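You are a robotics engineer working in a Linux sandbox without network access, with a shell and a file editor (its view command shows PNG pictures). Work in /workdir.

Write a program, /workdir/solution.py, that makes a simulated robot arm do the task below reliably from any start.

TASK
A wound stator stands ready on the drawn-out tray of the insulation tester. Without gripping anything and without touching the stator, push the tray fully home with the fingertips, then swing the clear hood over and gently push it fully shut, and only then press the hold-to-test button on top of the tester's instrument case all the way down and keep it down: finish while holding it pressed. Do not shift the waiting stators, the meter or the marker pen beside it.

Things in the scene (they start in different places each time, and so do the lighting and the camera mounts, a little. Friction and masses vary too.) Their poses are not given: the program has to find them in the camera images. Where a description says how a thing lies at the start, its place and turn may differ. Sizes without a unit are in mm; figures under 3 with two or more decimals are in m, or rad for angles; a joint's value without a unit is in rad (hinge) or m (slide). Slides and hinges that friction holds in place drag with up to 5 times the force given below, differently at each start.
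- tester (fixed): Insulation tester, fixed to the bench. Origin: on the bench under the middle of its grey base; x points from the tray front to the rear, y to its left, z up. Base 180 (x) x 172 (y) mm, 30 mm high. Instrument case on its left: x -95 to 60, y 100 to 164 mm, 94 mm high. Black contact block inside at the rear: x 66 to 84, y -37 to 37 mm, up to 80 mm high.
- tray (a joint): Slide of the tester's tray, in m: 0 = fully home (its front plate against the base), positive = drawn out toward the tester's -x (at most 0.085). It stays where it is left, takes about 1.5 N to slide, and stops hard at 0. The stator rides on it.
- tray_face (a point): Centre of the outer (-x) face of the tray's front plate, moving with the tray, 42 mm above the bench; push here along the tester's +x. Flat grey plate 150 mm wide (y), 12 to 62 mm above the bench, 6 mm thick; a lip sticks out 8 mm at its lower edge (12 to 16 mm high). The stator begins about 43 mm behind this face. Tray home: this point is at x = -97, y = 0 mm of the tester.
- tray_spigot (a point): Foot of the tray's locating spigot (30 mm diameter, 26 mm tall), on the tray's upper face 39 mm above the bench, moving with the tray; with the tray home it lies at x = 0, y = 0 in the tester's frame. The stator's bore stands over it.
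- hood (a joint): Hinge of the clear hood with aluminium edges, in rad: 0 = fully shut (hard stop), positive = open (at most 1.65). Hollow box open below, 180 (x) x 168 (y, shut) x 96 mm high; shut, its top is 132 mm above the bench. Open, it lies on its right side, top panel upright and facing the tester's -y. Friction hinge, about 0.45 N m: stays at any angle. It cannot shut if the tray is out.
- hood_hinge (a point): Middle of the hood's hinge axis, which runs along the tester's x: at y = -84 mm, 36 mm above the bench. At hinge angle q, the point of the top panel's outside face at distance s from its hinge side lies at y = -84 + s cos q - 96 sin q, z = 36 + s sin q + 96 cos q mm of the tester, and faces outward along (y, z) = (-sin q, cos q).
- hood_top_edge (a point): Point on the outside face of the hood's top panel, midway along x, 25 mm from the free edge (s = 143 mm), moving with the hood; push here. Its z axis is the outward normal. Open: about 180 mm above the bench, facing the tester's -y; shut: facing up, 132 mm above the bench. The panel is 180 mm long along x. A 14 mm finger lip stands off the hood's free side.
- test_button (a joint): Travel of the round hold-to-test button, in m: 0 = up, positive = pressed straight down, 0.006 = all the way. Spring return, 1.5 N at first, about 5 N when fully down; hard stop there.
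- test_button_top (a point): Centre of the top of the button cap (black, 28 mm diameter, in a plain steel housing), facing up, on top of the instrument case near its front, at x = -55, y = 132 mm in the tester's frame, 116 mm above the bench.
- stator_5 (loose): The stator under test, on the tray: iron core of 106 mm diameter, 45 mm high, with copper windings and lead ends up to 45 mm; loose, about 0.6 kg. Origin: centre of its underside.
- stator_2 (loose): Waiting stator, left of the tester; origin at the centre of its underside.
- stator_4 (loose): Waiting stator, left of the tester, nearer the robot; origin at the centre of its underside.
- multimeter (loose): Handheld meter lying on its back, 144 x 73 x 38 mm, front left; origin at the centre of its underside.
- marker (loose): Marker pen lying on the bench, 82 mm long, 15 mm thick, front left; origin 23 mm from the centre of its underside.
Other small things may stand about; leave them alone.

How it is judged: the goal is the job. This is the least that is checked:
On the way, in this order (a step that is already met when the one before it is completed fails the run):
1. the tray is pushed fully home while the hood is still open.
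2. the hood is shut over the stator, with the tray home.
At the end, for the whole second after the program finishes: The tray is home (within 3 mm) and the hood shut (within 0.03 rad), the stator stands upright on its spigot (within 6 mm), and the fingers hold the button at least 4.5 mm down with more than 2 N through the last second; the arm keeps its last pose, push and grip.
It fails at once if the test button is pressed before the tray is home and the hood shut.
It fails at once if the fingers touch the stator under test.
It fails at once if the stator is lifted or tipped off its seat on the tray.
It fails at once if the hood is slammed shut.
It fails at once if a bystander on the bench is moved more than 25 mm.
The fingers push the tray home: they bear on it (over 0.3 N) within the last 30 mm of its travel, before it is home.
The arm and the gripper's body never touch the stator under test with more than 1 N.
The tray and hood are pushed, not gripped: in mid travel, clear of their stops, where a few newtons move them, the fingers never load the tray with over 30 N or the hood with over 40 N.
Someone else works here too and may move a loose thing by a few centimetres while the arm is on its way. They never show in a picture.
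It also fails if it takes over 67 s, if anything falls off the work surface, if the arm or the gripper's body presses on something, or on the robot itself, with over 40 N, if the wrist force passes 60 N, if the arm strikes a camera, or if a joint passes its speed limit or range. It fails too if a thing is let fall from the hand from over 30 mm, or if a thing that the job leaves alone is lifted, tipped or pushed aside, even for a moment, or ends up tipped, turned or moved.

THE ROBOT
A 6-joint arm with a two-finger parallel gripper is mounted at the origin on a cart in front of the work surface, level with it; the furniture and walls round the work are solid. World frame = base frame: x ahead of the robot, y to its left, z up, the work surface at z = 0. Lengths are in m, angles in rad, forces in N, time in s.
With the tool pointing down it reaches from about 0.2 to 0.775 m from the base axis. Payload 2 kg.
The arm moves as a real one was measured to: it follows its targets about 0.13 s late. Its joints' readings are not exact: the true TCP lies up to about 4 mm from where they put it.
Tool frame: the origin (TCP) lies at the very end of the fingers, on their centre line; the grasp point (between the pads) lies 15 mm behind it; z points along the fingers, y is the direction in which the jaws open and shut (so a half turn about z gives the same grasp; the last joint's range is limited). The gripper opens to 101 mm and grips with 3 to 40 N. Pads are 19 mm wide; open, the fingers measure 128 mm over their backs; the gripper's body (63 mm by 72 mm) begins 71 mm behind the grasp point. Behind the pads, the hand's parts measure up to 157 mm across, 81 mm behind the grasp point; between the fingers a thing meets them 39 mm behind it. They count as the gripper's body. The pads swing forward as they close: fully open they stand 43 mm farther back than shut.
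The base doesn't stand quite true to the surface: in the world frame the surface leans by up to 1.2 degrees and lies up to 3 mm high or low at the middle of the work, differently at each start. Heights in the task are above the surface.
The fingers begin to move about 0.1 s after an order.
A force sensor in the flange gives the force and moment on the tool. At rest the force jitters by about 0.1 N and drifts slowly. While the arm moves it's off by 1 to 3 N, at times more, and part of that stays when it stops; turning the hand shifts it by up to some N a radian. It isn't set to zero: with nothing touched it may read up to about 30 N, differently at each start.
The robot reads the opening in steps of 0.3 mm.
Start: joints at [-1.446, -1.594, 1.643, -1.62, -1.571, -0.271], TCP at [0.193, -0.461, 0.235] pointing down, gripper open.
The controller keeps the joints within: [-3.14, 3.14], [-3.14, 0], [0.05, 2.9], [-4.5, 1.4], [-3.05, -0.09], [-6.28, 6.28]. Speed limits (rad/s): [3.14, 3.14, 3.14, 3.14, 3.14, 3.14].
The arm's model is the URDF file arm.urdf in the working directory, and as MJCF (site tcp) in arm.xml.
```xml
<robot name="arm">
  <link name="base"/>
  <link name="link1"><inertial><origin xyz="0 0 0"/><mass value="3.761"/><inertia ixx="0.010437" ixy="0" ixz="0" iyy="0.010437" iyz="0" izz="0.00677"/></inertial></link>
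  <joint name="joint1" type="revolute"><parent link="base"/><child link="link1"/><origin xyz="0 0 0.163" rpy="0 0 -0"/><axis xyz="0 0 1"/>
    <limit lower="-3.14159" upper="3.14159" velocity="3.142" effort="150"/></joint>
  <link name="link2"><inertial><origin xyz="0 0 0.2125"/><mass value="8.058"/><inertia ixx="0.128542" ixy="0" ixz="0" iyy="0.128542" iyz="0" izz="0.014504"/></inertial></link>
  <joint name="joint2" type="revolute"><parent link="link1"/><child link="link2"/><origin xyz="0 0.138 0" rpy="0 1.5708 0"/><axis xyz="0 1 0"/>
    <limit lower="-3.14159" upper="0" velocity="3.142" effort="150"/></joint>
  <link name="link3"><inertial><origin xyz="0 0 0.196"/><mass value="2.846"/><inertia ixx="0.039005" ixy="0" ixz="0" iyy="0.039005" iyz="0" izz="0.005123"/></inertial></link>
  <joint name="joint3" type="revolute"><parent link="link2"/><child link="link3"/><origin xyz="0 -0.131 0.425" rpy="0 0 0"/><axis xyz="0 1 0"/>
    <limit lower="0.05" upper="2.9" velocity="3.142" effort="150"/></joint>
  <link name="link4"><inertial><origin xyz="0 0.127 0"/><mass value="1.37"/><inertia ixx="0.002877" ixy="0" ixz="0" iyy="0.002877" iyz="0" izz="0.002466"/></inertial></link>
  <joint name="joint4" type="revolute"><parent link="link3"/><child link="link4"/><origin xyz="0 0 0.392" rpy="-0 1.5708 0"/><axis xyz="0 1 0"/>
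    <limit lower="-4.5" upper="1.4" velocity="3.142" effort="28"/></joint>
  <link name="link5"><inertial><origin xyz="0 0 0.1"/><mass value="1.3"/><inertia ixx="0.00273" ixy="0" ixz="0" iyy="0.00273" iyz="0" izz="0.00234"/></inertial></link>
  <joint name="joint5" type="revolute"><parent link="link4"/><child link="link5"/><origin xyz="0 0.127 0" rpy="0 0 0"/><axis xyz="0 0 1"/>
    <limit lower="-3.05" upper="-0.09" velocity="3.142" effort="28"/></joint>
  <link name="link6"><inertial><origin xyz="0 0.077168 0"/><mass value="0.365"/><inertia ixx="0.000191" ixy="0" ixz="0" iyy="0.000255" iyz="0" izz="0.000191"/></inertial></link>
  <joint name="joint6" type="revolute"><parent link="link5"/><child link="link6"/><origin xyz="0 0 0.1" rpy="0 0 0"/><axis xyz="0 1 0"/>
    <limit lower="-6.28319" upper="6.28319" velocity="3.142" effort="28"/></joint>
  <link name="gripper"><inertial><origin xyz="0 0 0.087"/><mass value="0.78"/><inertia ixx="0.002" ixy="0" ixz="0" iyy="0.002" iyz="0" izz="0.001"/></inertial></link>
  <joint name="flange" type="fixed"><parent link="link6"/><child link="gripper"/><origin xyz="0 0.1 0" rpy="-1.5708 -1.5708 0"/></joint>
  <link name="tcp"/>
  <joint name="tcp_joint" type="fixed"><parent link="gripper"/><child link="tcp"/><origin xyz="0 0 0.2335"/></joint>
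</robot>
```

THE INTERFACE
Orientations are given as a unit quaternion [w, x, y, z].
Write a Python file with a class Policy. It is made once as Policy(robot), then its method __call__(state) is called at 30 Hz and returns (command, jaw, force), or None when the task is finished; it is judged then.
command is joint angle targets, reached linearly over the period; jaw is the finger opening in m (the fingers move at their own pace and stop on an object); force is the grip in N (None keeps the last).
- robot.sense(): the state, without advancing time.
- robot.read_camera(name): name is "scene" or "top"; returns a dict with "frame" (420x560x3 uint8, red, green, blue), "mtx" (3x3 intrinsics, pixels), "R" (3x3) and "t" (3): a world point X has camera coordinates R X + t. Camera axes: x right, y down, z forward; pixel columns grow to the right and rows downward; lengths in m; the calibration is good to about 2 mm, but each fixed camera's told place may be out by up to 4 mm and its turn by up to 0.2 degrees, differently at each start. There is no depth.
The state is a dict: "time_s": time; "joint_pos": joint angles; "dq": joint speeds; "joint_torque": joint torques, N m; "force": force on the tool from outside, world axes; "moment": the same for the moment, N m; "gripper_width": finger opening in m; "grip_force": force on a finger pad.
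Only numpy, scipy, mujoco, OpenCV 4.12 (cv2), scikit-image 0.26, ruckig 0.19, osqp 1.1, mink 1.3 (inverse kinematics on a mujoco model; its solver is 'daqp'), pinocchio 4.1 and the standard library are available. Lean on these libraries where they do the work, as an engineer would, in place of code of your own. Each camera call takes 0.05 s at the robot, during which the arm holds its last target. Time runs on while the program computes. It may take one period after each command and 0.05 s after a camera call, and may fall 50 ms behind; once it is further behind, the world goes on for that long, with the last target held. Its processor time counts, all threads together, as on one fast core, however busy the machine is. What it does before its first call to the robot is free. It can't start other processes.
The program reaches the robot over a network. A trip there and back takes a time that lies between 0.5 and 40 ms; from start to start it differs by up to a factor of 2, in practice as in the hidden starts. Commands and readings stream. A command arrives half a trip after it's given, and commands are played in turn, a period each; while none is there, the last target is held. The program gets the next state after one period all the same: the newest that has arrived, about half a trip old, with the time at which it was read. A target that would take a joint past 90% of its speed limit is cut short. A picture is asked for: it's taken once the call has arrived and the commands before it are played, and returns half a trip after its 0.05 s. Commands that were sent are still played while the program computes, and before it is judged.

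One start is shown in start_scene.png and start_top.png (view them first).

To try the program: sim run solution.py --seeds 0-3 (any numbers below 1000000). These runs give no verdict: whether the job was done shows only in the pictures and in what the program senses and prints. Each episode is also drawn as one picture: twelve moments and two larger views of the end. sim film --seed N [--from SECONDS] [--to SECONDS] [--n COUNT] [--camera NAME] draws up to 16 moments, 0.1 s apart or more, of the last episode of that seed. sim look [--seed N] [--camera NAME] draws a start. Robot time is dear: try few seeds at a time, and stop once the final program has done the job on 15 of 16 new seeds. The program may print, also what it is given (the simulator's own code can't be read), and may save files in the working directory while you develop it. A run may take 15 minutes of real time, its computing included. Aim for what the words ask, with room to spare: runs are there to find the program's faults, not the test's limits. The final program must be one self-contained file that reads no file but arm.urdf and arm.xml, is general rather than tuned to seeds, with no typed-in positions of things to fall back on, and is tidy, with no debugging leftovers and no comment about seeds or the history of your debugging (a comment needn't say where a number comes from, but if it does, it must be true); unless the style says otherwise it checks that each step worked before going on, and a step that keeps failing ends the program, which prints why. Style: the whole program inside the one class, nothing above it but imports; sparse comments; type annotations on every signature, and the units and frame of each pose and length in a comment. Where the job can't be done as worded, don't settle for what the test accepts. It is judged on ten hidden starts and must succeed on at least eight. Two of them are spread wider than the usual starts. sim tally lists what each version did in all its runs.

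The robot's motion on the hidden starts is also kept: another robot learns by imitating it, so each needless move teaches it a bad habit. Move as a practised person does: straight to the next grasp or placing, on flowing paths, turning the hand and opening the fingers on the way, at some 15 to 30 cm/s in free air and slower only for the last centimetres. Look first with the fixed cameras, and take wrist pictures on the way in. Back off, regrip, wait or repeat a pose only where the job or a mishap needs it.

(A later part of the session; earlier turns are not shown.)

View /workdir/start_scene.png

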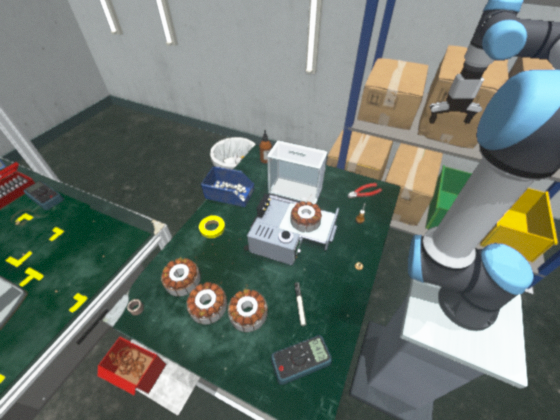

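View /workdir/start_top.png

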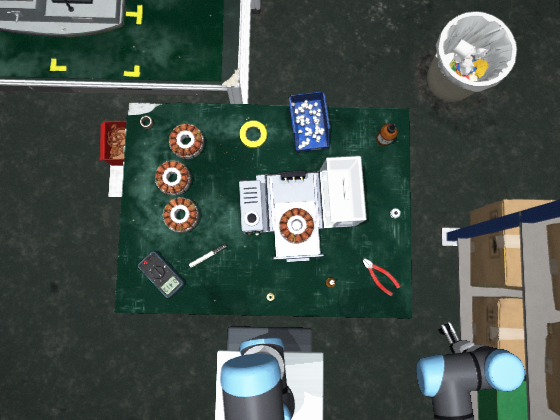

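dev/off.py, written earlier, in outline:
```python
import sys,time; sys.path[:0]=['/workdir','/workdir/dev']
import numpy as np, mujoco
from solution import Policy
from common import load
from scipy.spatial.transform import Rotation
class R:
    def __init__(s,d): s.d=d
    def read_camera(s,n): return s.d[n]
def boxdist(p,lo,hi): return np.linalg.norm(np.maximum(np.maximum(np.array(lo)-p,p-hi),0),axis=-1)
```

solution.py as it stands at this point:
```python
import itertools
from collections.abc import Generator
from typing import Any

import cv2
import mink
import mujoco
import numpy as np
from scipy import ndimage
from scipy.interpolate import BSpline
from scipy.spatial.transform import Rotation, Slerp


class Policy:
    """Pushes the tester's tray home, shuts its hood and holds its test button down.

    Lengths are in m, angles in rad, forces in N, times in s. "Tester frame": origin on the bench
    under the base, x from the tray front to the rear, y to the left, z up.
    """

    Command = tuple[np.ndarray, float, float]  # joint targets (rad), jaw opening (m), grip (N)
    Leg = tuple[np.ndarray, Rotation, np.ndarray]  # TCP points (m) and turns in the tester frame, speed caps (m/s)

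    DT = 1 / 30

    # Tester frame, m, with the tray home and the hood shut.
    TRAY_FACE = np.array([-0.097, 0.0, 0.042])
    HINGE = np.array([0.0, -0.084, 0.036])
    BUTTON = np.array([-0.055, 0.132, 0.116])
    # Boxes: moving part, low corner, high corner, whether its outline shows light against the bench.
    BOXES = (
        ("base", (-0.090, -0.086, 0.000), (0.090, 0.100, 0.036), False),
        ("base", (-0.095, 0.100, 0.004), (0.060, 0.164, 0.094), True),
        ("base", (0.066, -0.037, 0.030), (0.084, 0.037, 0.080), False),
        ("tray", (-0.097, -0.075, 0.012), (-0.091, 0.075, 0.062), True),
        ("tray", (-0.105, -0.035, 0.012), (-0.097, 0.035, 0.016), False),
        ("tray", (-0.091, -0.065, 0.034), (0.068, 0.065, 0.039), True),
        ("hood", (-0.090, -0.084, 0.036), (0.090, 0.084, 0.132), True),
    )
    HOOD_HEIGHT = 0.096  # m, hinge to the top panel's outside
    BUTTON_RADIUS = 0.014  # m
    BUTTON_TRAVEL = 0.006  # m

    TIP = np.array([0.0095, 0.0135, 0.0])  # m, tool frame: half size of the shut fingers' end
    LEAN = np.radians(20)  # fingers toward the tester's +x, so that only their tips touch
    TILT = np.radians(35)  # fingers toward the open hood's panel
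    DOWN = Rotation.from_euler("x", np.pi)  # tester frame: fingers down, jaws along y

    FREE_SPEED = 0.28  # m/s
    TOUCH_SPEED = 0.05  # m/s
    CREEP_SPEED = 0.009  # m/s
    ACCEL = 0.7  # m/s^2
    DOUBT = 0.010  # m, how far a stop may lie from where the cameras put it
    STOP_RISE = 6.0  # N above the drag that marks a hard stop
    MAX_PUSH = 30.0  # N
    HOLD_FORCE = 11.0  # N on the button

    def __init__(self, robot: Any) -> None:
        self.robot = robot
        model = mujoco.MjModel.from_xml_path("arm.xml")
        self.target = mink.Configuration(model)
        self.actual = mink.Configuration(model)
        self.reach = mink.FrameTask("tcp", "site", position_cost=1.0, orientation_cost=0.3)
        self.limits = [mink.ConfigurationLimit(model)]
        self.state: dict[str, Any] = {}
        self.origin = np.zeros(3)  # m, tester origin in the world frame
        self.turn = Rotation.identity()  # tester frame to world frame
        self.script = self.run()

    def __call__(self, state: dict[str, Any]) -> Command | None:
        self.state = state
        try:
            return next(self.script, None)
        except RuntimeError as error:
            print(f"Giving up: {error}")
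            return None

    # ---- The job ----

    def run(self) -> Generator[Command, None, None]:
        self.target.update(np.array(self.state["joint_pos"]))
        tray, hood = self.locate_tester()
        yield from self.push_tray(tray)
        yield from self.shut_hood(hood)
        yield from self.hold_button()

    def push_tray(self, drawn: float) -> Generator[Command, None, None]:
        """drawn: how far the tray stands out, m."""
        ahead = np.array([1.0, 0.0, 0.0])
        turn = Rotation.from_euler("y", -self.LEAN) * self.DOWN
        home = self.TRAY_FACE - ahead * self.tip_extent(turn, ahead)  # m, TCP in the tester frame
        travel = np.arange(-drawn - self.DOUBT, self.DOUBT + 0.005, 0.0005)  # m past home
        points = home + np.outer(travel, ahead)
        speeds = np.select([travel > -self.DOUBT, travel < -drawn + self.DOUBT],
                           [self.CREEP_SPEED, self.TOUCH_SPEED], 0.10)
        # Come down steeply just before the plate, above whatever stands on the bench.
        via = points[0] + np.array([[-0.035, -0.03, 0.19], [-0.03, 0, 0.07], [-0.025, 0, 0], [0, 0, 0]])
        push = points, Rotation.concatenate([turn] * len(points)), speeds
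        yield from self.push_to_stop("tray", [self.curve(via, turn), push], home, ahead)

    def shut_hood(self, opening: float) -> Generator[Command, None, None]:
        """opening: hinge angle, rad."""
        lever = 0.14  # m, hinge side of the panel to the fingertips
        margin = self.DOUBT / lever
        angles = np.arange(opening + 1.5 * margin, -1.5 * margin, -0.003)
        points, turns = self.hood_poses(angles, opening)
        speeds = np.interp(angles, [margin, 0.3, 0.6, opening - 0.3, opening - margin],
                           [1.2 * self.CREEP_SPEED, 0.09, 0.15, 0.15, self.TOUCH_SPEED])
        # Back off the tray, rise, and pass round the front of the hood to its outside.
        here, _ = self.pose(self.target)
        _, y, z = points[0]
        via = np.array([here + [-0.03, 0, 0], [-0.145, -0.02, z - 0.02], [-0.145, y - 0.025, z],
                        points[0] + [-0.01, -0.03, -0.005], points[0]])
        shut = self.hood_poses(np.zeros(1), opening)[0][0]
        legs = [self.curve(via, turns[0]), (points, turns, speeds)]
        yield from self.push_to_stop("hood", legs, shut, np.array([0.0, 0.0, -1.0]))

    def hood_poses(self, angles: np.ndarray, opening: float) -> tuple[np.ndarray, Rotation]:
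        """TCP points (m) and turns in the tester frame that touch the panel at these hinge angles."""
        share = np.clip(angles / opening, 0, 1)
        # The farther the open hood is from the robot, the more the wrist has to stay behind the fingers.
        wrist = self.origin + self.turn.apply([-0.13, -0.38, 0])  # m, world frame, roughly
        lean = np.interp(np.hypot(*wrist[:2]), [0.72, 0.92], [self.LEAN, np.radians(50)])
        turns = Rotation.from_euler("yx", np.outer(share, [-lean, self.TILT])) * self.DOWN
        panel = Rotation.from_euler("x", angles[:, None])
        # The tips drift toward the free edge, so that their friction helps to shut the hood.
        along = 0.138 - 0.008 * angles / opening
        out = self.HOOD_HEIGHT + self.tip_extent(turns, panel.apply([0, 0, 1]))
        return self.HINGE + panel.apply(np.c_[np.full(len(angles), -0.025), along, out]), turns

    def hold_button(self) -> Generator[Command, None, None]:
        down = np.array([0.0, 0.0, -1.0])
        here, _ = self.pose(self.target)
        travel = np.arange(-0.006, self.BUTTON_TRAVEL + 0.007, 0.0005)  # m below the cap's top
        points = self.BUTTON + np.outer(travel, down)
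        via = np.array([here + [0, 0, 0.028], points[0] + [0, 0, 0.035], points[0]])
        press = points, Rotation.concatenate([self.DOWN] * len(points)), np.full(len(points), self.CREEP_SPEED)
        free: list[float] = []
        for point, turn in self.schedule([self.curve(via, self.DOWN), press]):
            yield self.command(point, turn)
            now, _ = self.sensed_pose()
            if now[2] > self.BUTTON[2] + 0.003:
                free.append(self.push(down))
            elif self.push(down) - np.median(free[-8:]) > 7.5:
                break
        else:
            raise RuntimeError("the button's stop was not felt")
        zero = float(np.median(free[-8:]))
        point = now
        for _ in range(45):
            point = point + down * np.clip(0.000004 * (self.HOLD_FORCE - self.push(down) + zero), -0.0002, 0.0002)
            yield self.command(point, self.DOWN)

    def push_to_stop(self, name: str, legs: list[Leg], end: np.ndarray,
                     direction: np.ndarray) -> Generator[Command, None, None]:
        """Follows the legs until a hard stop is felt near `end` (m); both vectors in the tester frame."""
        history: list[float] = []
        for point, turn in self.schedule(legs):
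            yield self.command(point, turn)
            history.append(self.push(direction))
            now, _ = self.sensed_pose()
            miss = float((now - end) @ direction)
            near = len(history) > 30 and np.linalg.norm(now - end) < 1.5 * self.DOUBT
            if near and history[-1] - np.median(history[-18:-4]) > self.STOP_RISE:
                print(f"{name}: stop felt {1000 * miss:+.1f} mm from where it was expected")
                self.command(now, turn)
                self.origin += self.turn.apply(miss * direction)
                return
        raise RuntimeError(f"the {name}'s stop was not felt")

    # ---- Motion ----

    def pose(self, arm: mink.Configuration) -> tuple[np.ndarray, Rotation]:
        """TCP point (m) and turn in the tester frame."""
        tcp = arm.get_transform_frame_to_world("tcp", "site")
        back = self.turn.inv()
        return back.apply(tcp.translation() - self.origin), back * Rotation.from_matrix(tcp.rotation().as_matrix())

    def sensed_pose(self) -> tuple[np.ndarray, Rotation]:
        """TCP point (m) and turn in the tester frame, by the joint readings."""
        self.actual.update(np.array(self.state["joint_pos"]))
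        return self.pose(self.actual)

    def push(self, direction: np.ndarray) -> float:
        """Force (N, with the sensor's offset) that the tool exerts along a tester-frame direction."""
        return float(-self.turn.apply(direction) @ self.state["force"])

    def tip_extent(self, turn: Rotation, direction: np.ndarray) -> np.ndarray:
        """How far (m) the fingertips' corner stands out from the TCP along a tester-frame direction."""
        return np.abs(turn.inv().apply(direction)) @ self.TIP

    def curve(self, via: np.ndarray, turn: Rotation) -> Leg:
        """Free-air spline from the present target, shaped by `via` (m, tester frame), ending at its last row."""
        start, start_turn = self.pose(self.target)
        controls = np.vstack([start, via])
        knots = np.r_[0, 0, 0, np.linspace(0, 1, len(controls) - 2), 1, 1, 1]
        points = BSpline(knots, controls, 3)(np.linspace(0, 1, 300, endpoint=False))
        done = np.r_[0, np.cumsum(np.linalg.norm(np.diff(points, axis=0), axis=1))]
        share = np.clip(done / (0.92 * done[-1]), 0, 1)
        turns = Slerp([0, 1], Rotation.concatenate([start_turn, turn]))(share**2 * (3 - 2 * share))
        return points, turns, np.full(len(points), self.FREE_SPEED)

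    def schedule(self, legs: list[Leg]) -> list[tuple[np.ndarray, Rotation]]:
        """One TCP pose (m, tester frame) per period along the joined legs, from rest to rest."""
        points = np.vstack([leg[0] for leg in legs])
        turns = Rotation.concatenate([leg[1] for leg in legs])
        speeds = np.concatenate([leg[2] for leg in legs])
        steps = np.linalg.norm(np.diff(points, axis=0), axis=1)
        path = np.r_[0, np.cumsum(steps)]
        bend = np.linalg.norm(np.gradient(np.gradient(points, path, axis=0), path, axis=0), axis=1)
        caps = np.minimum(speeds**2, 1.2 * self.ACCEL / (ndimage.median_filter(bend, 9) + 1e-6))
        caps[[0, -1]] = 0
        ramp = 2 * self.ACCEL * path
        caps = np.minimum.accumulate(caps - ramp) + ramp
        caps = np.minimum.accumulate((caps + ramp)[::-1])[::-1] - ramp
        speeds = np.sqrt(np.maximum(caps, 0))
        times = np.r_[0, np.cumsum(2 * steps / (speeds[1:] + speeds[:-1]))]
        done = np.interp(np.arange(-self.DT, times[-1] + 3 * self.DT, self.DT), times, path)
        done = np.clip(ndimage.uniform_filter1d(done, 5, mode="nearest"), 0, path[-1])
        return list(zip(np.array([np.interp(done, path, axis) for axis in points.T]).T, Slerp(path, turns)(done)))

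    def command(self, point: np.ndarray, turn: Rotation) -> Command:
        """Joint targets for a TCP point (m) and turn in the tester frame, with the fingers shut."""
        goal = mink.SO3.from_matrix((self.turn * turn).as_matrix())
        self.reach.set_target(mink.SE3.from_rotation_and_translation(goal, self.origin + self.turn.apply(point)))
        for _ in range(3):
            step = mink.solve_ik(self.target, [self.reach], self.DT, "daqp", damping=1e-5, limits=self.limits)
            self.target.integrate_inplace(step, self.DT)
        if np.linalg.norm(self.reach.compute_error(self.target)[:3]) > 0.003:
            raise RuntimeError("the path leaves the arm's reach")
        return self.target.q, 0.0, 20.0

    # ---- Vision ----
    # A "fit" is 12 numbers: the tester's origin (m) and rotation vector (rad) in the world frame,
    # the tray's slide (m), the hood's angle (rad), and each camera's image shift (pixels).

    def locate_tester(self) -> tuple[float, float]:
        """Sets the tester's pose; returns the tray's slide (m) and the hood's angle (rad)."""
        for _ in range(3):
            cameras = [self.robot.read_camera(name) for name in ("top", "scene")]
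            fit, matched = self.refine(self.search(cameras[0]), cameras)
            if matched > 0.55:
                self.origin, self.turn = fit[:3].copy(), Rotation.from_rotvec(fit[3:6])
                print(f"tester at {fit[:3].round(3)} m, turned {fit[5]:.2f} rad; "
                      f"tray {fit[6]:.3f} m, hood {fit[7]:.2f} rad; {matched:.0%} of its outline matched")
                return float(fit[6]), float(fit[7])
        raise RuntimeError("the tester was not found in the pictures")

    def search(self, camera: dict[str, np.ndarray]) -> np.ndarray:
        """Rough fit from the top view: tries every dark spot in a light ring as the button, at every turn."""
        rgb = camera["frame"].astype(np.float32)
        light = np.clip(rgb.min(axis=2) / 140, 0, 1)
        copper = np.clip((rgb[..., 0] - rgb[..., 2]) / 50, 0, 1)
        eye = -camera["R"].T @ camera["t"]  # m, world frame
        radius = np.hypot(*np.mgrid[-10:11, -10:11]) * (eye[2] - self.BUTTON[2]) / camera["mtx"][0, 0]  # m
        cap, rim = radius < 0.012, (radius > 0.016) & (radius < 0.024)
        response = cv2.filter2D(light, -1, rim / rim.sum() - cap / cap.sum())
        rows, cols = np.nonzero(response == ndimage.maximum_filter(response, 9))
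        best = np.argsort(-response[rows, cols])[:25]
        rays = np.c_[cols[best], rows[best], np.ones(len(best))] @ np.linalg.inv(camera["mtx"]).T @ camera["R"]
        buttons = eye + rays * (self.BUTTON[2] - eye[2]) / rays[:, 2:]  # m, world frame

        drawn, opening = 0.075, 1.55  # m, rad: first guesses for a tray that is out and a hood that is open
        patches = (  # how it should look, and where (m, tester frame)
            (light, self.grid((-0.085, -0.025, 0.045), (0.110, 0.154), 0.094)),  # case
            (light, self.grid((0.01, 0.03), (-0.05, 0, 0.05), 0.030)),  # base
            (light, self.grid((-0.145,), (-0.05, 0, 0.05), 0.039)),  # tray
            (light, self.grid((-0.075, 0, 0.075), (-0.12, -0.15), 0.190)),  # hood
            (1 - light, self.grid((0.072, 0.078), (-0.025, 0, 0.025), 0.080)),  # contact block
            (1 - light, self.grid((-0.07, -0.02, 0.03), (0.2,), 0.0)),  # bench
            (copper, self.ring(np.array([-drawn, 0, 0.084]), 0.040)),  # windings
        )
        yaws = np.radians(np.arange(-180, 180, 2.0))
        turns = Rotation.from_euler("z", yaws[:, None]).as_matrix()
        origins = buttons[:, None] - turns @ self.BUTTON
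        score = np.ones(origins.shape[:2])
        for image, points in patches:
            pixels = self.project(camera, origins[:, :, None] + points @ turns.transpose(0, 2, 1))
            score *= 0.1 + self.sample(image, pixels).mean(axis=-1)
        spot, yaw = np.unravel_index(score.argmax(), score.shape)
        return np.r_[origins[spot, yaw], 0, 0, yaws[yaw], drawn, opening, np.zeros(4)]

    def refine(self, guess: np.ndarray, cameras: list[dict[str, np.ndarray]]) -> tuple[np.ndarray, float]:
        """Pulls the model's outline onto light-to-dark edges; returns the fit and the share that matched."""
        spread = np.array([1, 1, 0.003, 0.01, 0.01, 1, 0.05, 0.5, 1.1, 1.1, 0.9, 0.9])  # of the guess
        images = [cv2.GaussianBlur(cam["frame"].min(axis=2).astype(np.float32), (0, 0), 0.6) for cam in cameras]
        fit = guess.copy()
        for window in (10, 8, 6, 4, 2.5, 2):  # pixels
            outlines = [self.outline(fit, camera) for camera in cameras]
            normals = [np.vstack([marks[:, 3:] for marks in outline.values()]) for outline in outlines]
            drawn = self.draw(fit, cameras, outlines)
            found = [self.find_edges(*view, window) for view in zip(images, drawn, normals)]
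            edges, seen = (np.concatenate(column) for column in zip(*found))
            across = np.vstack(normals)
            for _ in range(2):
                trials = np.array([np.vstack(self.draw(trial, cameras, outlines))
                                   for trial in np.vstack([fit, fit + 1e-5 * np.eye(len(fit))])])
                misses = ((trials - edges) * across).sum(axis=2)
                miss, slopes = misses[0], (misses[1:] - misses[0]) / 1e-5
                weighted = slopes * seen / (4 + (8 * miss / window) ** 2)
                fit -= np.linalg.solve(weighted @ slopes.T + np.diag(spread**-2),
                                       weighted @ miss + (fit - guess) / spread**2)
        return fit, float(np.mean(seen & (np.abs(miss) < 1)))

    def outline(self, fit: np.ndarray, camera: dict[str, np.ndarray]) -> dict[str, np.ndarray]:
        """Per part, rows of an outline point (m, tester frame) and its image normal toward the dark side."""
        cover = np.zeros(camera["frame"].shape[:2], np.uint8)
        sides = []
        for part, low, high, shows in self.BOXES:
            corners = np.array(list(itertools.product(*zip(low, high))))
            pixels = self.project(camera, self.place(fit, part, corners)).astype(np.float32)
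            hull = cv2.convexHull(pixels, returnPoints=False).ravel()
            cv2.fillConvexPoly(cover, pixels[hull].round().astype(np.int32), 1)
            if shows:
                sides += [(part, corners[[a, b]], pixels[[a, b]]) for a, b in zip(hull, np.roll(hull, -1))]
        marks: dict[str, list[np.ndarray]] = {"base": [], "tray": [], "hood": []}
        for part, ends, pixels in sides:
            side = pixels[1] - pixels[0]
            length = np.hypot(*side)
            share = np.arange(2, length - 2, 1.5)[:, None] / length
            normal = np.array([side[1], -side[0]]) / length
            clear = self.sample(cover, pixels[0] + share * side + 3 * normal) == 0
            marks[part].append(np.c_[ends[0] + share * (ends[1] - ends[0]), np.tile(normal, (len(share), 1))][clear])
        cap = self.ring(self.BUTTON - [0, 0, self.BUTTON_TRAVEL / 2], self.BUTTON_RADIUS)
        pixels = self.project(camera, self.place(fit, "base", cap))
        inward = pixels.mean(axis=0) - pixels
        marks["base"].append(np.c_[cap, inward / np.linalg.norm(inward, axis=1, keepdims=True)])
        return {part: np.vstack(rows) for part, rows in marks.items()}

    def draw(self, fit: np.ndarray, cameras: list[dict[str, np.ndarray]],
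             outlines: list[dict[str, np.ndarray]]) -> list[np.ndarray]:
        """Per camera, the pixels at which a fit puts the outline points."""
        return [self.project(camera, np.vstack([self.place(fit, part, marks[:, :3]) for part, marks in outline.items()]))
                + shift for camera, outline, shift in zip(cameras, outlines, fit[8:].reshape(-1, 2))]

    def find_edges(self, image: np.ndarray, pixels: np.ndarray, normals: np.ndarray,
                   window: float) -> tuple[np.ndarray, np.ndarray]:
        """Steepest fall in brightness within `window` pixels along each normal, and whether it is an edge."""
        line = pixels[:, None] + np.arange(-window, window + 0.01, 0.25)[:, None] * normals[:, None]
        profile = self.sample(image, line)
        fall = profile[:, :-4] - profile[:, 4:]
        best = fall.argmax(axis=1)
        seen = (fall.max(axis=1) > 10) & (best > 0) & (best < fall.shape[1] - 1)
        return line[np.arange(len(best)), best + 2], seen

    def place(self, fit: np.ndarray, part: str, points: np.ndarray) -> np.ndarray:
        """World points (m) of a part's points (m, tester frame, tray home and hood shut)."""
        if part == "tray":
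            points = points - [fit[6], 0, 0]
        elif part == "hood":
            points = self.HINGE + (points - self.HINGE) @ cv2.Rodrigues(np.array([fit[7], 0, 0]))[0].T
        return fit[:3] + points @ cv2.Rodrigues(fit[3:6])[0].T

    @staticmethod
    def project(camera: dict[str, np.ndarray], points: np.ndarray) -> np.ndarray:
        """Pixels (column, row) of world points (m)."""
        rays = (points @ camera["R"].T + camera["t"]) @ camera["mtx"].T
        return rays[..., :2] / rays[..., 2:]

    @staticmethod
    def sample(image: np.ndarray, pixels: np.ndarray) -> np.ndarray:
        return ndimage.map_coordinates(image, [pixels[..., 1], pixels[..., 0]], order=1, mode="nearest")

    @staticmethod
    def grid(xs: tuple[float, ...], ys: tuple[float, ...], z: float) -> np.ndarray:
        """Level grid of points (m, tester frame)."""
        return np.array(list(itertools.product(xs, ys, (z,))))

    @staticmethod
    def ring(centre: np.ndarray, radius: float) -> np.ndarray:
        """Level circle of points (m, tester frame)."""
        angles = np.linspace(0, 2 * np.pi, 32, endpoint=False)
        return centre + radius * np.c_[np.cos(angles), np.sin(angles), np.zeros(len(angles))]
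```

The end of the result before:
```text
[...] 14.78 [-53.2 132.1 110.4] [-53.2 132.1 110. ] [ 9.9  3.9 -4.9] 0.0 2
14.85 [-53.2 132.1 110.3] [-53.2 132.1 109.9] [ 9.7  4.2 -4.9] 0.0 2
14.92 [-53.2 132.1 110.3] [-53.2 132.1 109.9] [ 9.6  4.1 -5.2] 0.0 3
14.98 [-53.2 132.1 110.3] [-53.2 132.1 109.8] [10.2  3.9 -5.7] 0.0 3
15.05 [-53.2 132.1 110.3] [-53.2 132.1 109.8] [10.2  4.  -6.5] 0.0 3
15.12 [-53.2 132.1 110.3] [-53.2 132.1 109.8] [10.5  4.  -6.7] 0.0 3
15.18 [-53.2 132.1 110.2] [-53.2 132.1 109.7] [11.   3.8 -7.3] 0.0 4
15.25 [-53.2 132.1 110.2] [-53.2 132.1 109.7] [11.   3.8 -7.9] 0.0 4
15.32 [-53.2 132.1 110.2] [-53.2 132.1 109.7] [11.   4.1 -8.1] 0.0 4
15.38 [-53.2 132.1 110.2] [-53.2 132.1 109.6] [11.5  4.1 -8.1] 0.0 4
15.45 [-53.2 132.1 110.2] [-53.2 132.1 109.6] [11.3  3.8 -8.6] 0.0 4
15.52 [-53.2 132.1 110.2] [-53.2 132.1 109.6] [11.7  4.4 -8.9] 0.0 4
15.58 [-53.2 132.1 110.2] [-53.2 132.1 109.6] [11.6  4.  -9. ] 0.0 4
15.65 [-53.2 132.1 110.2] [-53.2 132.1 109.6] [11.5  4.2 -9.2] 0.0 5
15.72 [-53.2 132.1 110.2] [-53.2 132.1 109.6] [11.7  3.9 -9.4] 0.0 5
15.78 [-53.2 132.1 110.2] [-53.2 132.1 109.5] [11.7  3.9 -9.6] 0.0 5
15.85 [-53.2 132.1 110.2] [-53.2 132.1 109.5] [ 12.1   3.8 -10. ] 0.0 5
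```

```bash
cd /workdir; python - <<'E'
s=open('solution.py').read()
a=s.index('    TIP = np.array'); b=s.index('    def __init__')
s=s[:a]+'''    TIP = np.array([0.0095, 0.0135, 0.0])  # m, tool frame: half size of the shut fingers' end
    DOWN = Rotation.from_euler("x", np.pi)  # tester frame: fingers down, jaws along y
    LEAN = np.radians(16)  # fingers toward the tester's +x, so that only their tips touch
    TILT = np.radians(35)  # fingers toward the open hood's panel

    FREE_SPEED = 0.28  # m/s
    TOUCH_SPEED = 0.055  # m/s
    ACCEL = 0.7  # m/s^2
    DOUBT = 0.009  # m, how far a surface may lie from where the cameras put it
    STOP_RISE = 5.5  # N above the drag that marks a hard stop
    BLOCKED_RISE = 28.0  # N, a jump that no drag explains
    HOLD_FORCES = (7.5, 18.0)  # N on the button: more than its spring, so it is on its stop
    TRIES = 3

'''+s[b:]
a=s.index('    def push_tray'); b=s.index('    # ---- Motion')
s=s[:a]+'''    def push_tray(self, drawn: float) -> Generator[Command, None, None]:
        """drawn: how far the tray stands out, m."""
        ahead = np.array([1.0, 0.0, 0.0])
        turn = Rotation.from_euler("y", -self.LEAN) * self.DOWN
        home = self.TRAY_FACE - ahead * self.tip_extent(turn, ahead)  # m, TCP in the tester frame
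        left = np.arange(drawn + self.DOUBT, -1.5 * self.DOUBT, -0.0005)  # m to go
        points = home - np.outer(left, ahead)  # m, tester frame
        speeds = np.where(left > drawn - self.DOUBT, self.TOUCH_SPEED, self.closing_speed(left))
        # Come down steeply just before the plate, above whatever stands on the bench (m, tester frame).
        via = points[0] + np.array([[-0.03, -0.03, 0.19], [-0.026, 0, 0.07], [-0.022, 0, 0], [0, 0, 0]])
        stroke = points, Rotation.concatenate([turn] * len(points)), speeds
        yield from self.push_to_stop("tray", self.curve(via, turn), stroke, home, ahead)

    def shut_hood(self, opening: float) -> Generator[Command, None, None]:
        """opening: hinge angle, rad."""
        lever = 0.14  # m, hinge side of the panel to the fingertips
        margin = self.DOUBT / lever  # rad
        angles = np.arange(opening + 1.3 * margin, -1.5 * margin, -0.003)
        points, turns = self.hood_poses(angles, opening)
        speeds = np.minimum(1.2 * self.closing_speed(lever * angles),
                            np.interp(opening - angles, [margin, 3 * margin], [self.TOUCH_SPEED, 0.16]))
        # Back off the tray, rise, and pass round the front of the hood to its outside (m, tester frame).
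        here, _ = self.pose(self.target)
        _, y, z = points[0]
        via = np.array([here + [-0.03, 0, 0], [-0.145, -0.02, z - 0.01], [-0.145, y - 0.025, z],
                        points[0] + [-0.01, -0.025, -0.008], points[0]])
        shut = self.hood_poses(np.zeros(1), opening)[0][0]  # m, TCP in the tester frame
        yield from self.push_to_stop("hood", self.curve(via, turns[0]), (points, turns, speeds), shut,
                                     np.array([0.0, 0.0, -1.0]))

    def hood_poses(self, angles: np.ndarray, opening: float) -> tuple[np.ndarray, Rotation]:
        """TCP points (m) and turns in the tester frame that touch the panel at these hinge angles."""
        # When the open hood is near the end of the arm's reach, push nearer its front and lean more.
        wrist = self.origin + self.turn.apply([-0.12, -0.38, 0])  # m, world frame, roughly
        far = np.interp(np.hypot(*wrist[:2]), [0.70, 0.90], [0, 1])
        lean, x = self.LEAN + far * np.radians(28), -0.02 - far * 0.04  # rad; m, tester frame
        turns = Rotation.from_euler("yx", np.outer(np.clip(angles / opening, 0, 1), [-lean, self.TILT])) * self.DOWN
        panel = Rotation.from_euler("x", angles[:, None])
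        # The tips drift toward the free edge, so that their friction helps to shut the hood.
        along = 0.138 - 0.008 * angles / opening  # m from the panel's hinge side
        out = self.HOOD_HEIGHT + self.tip_extent(turns, panel.apply([0, 0, 1]))  # m along its normal
        return self.HINGE + panel.apply(np.c_[np.full(len(angles), x), along, out]), turns

    def push_to_stop(self, name: str, approach: Leg, stroke: Leg, end: np.ndarray,
                     direction: np.ndarray) -> Generator[Command, None, None]:
        """Pushes until a hard stop is felt at `end` (m) along `direction`, both in the tester frame."""
        legs = [approach, stroke]
        for _ in range(self.TRIES):
            forces = [self.force()]
            for point, turn in self.schedule(legs):
                yield self.command(point, turn)
                forces.append(self.force())
                now, now_turn = self.sensed_pose()
                rise = forces[-1] - np.median(forces[-18:][:14], axis=0)  # N
                near = np.linalg.norm(now - end) < 2 * self.DOUBT
                if np.linalg.norm(rise) > self.BLOCKED_RISE or (near and rise @ direction > self.STOP_RISE):
                    break
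            else:
                raise RuntimeError(f"no stop was felt where the {name} should have one")
            self.command(now, now_turn)  # takes the target back to where the arm really is
            miss = float((now - end) @ direction)  # m
            if near and miss > -self.DOUBT:
                print(f"{name} on its stop, {1000 * miss:+.1f} mm from where it was expected")
                self.origin += self.turn.apply(miss * direction)
                return
            gaps = np.linalg.norm(stroke[0] - now, axis=1)  # m
            if gaps.min() > self.DOUBT:
                raise RuntimeError(f"the hand met something on its way to the {name}")
            print(f"the {name} stuck {1000 * np.linalg.norm(now - end):.0f} mm short; easing off")
            stuck = max(int(gaps.argmin()), 3)
            back = max(stuck - 20, 0)
            for pose in self.schedule([tuple(column[np.arange(stuck, back - 1, -1)] for column in stroke)]):
                yield self.command(*pose)
            legs = [(stroke[0][back:], stroke[1][back:], np.minimum(stroke[2][back:], 0.02))]
        raise RuntimeError(f"the {name} keeps sticking short of its stop")

    def hold_button(self) -> Generator[Command, None, None]:
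        depths = np.arange(-0.006, self.BUTTON_TRAVEL + 0.006, 0.00025)  # m below the cap's top
        points = self.BUTTON - np.outer(depths, [0, 0, 1])  # m, tester frame
        speeds = np.interp(depths, [0.001, 0.004], [0.014, 0.003])
        stroke = points, Rotation.concatenate([self.DOWN] * len(points)), speeds
        least, most = self.HOLD_FORCES
        for _ in range(self.TRIES):
            here, _ = self.pose(self.target)
            via = np.array([here + [0, 0, 0.026], points[0] + [0, 0, 0.034], points[0]])  # m, tester frame
            free, pressing = [], []  # N: readings above the cap; (height in m, push in N) from there on
            for point, turn in self.schedule([self.curve(via, self.DOWN), stroke]):
                yield self.command(point, turn)
                height = self.sensed_pose()[0][2]
                if not free or max(height, point[2]) > self.BUTTON[2] + 0.002:
                    free.append(self.force()[2])
                    continue
                zero = np.median(free[-8:])
                pressing.append((height, zero - self.force()[2]))
                if pressing[-1][1] > least:
                    break
            sprung = [height for height, push in pressing if push > 2.0]
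            if len(sprung) < 2 or sprung[1] - sprung[-1] < self.BUTTON_TRAVEL / 2:
                print("the button did not give under the fingers")
                continue
            steady = 0
            for _ in range(90):
                push = zero - self.force()[2]  # N
                steady = steady + 1 if least < push < most else 0
                if steady == 12:
                    print(f"holding the button down with {push:.0f} N")
                    return
                point = point + [0, 0, 5e-6 * (push - np.clip(push, least + 3, most - 3))]
                yield self.command(point, self.DOWN)
            print("the force on the button did not settle")
        raise RuntimeError("the button could not be held down")

'''+s[b:]
a=s.index('    def push(self'); b=s.index('    def tip_extent')
s=s[:a]+'''    def force(self) -> np.ndarray:
        """Force that the tool exerts (N, tester frame), with the sensor's offset still in it."""
        return -self.turn.inv().apply(self.state["force"])

    @staticmethod
    def closing_speed(left: np.ndarray) -> np.ndarray:
        """Speed (m/s) with `left` (m) to go to a hard stop; the arm is stiff and halts late."""
        return np.interp(left, [0.0035, 0.008, 0.014, 0.035, 0.07], [0.006, 0.013, 0.035, 0.09, 0.14])

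'''+s[b:]
s=s.replace('''            (1 - light, self.grid((-0.07, -0.02, 0.03), (0.2,), 0.0)),  # bench
''','''            (1 - light, self.grid((-0.07, -0.02, 0.03), (0.185,), 0.0)),  # bench beside the case
            (1 - light, self.grid((-0.125, -0.14), (-0.08, 0.08), 0.039)),  # bench beside the tray
''')
s=s.replace('''            pixels = self.project(camera, origins[:, :, None] + points @ turns.transpose(0, 2, 1))
            score *= 0.1 + self.sample(image, pixels).mean(axis=-1)''','''            pixels = self.project(camera, origins[:, :, None] + points @ turns.transpose(0, 2, 1))
            score *= 0.1 + self.sample(cv2.GaussianBlur(image, (0, 0), 1.5), pixels).mean(axis=-1)''')
s=s.replace("self.robot = robot\n","self.robot = robot\n        cv2.setNumThreads(0)\n")
open('solution.py','w').write(s)
E
python dev/off.py w | grep -v -E "on its stop|holding"
cat > dev/basin.py <<'E'
from off import *
import cv2
D=load(); P=Policy(None); rng=np.random.default_rng(0)
ref=[]
for d in D:
    g=P.search(d['top']); f,m=P.refine(g,[d['top'],d['scene']]); ref.append(f); print((g-f)[[0,1,5]],m)
for name,k,dv in (('hood',7,.15),('hood',7,.25),('hood',7,.35),('hood',7,-.15),('hood',7,-.25),('tray',6,.012),('tray',6,.02),('tray',6,.03),('tray',6,-.015),('yaw',5,.1),('yaw',5,-.1)):
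    e=[];ms=[]
    for d,f in zip(D,ref):
        g=P.search(d['top']); g[k]=f[k]+dv
        h,m=P.refine(g,[d['top'],d['scene']]); e.append(np.abs(h-f)[[0,1,2,5,6,7]]); ms.append(m)
    print(name,dv,np.max(e,0)*1000,min(ms))
for gain in (.45,.65,1.4,1.8):
    e=[];ms=[]
    for d,f in zip(D,ref):
        cams=[dict(d[n],frame=np.clip(d[n]['frame']*gain*rng.uniform(.85,1.15,3)+rng.normal(0,4,(420,560,3)),0,255).astype(np.uint8)) for n in ('top','scene')]
        h,m=P.refine(P.search(cams[0]),cams); e.append(np.abs(h-f)[[0,1,2,5,6,7]]); ms.append(m)
    print('gain',gain,np.max(e,0)*1000,min(ms))
E
cd /workdir; OPENBLAS_NUM_THREADS=1 PYTHONPATH=dev python dev/basin.py
```

```text
0.53 -0.24 -0.4 T 13.1 ph 2 vmax 1.22 elbow 1.54..2.56 q5 -1.57..-0.99 ymin -0.57 cpu 0.025
0.53 -0.24 0.25 T 12.7 ph 2 vmax 1.68 elbow 0.89..2.29 q5 -1.57..-0.94 ymin -0.68 cpu 0.013
0.53 -0.24 0.4 T 12.7 ph 2 vmax 1.94 elbow 0.68..2.18 q5 -1.57..-0.91 ymin -0.70 cpu 0.008
0.53 -0.18 -0.4 T 13.3 ph 2 vmax 1.25 elbow 1.64..2.60 q5 -1.57..-0.98 ymin -0.51 cpu 0.012
0.53 -0.18 0.25 T 12.9 ph 2 vmax 1.44 elbow 1.02..2.39 q5 -1.57..-1.00 ymin -0.62 cpu 0.009
0.53 -0.18 0.4 T 12.8 ph 2 vmax 1.67 elbow 0.87..2.30 q5 -1.57..-0.97 ymin -0.64 cpu 0.009
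0.53 0.1 -0.4 T 14.3 ph 2 vmax 2.58 elbow 1.64..2.47 q5 -1.75..-0.92 ymin -0.46 cpu 0.008
0.53 0.1 0.25 T 13.8 ph 2 vmax 1.31 elbow 1.58..2.63 q5 -1.57..-1.01 ymin -0.46 cpu 0.011
0.53 0.1 0.4 T 13.7 ph 2 vmax 1.27 elbow 1.40..2.59 q5 -1.57..-1.05 ymin -0.46 cpu 0.010
0.66 -0.24 -0.4 T 13.4 ph 2 vmax 0.97 elbow 1.29..2.30 q5 -1.57..-0.93 ymin -0.57 cpu 0.010
0.66 -0.24 0.25 T 13.0 ph 2 vmax 1.34 elbow 0.86..2.08 q5 -1.57..-0.70 ymin -0.68 cpu 0.010
0.66 -0.24 0.4 T 13.0 ph 2 vmax 1.99 elbow 0.31..1.97 q5 -1.57..-0.75 ymin -0.71 cpu 0.007
0.66 -0.18 -0.4 T 13.5 ph 2 vmax 1.04 elbow 1.34..2.33 q5 -1.57..-0.93 ymin -0.51 cpu 0.011
0.66 -0.18 0.25 T 13.2 ph 2 vmax 1.27 elbow 0.98..2.17 q5 -1.57..-0.76 ymin -0.62 cpu 0.008
0.66 -0.18 0.4 T 13.1 ph 2 vmax 1.48 elbow 0.76..2.07 q5 -1.57..-0.73 ymin -0.65 cpu 0.008
0.66 0.1 -0.4 T 14.4 ph 2 vmax 1.50 elbow 1.24..2.30 q5 -1.73..-0.91 ymin -0.46 cpu 0.008
0.66 0.1 0.25 T 13.9 ph 2 vmax 1.09 elbow 1.22..2.37 q5 -1.57..-0.96 ymin -0.46 cpu 0.009
0.66 0.1 0.4 T 13.9 ph 2 vmax 1.13 elbow 1.18..2.34 q5 -1.57..-0.90 ymin -0.46 cpu 0.011
0.7 -0.24 -0.4 T 13.4 ph 2 vmax 0.96 elbow 1.14..2.21 q5 -1.57..-0.92 ymin -0.57 cpu 0.009
0.7 -0.24 0.25 T 13.2 ph 2 vmax 1.40 elbow 0.74..2.00 q5 -1.57..-0.68 ymin -0.68 cpu 0.007
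Giving up: the path leaves the arm's reach
0.7 -0.24 0.4 T 6.0 ph 1 vmax 4.29 elbow 0.05..1.89 q5 -1.57..-0.75 ymin -0.70 cpu 0.009
0.7 -0.18 -0.4 T 13.6 ph 2 vmax 0.98 elbow 1.19..2.24 q5 -1.57..-0.92 ymin -0.51 cpu 0.011
0.7 -0.18 0.25 T 13.3 ph 2 vmax 1.18 elbow 0.99..2.09 q5 -1.57..-0.69 ymin -0.62 cpu 0.012
0.7 -0.18 0.4 T 13.2 ph 2 vmax 1.60 elbow 0.60..1.99 q5 -1.57..-0.71 ymin -0.65 cpu 0.010
0.7 0.1 -0.4 T 14.5 ph 2 vmax 1.34 elbow 1.09..2.23 q5 -1.73..-0.91 ymin -0.46 cpu 0.008
0.7 0.1 0.25 T 14.0 ph 2 vmax 1.01 elbow 1.23..2.28 q5 -1.57..-0.90 ymin -0.46 cpu 0.008
0.7 0.1 0.4 T 13.9 ph 2 vmax 1.05 elbow 1.18..2.24 q5 -1.57..-0.83 ymin -0.46 cpu 0.010
Traceback (most recent call last):
  File "/workdir/dev/basin.py", line 1, in <module>
    from off import *
  File "/workdir/dev/off.py", line 3, in <module>
    from solution import Policy
  File "/workdir/solution.py", line 5, in <module>
    import cv2
ModuleNotFoundError: No module named 'cv2'
```

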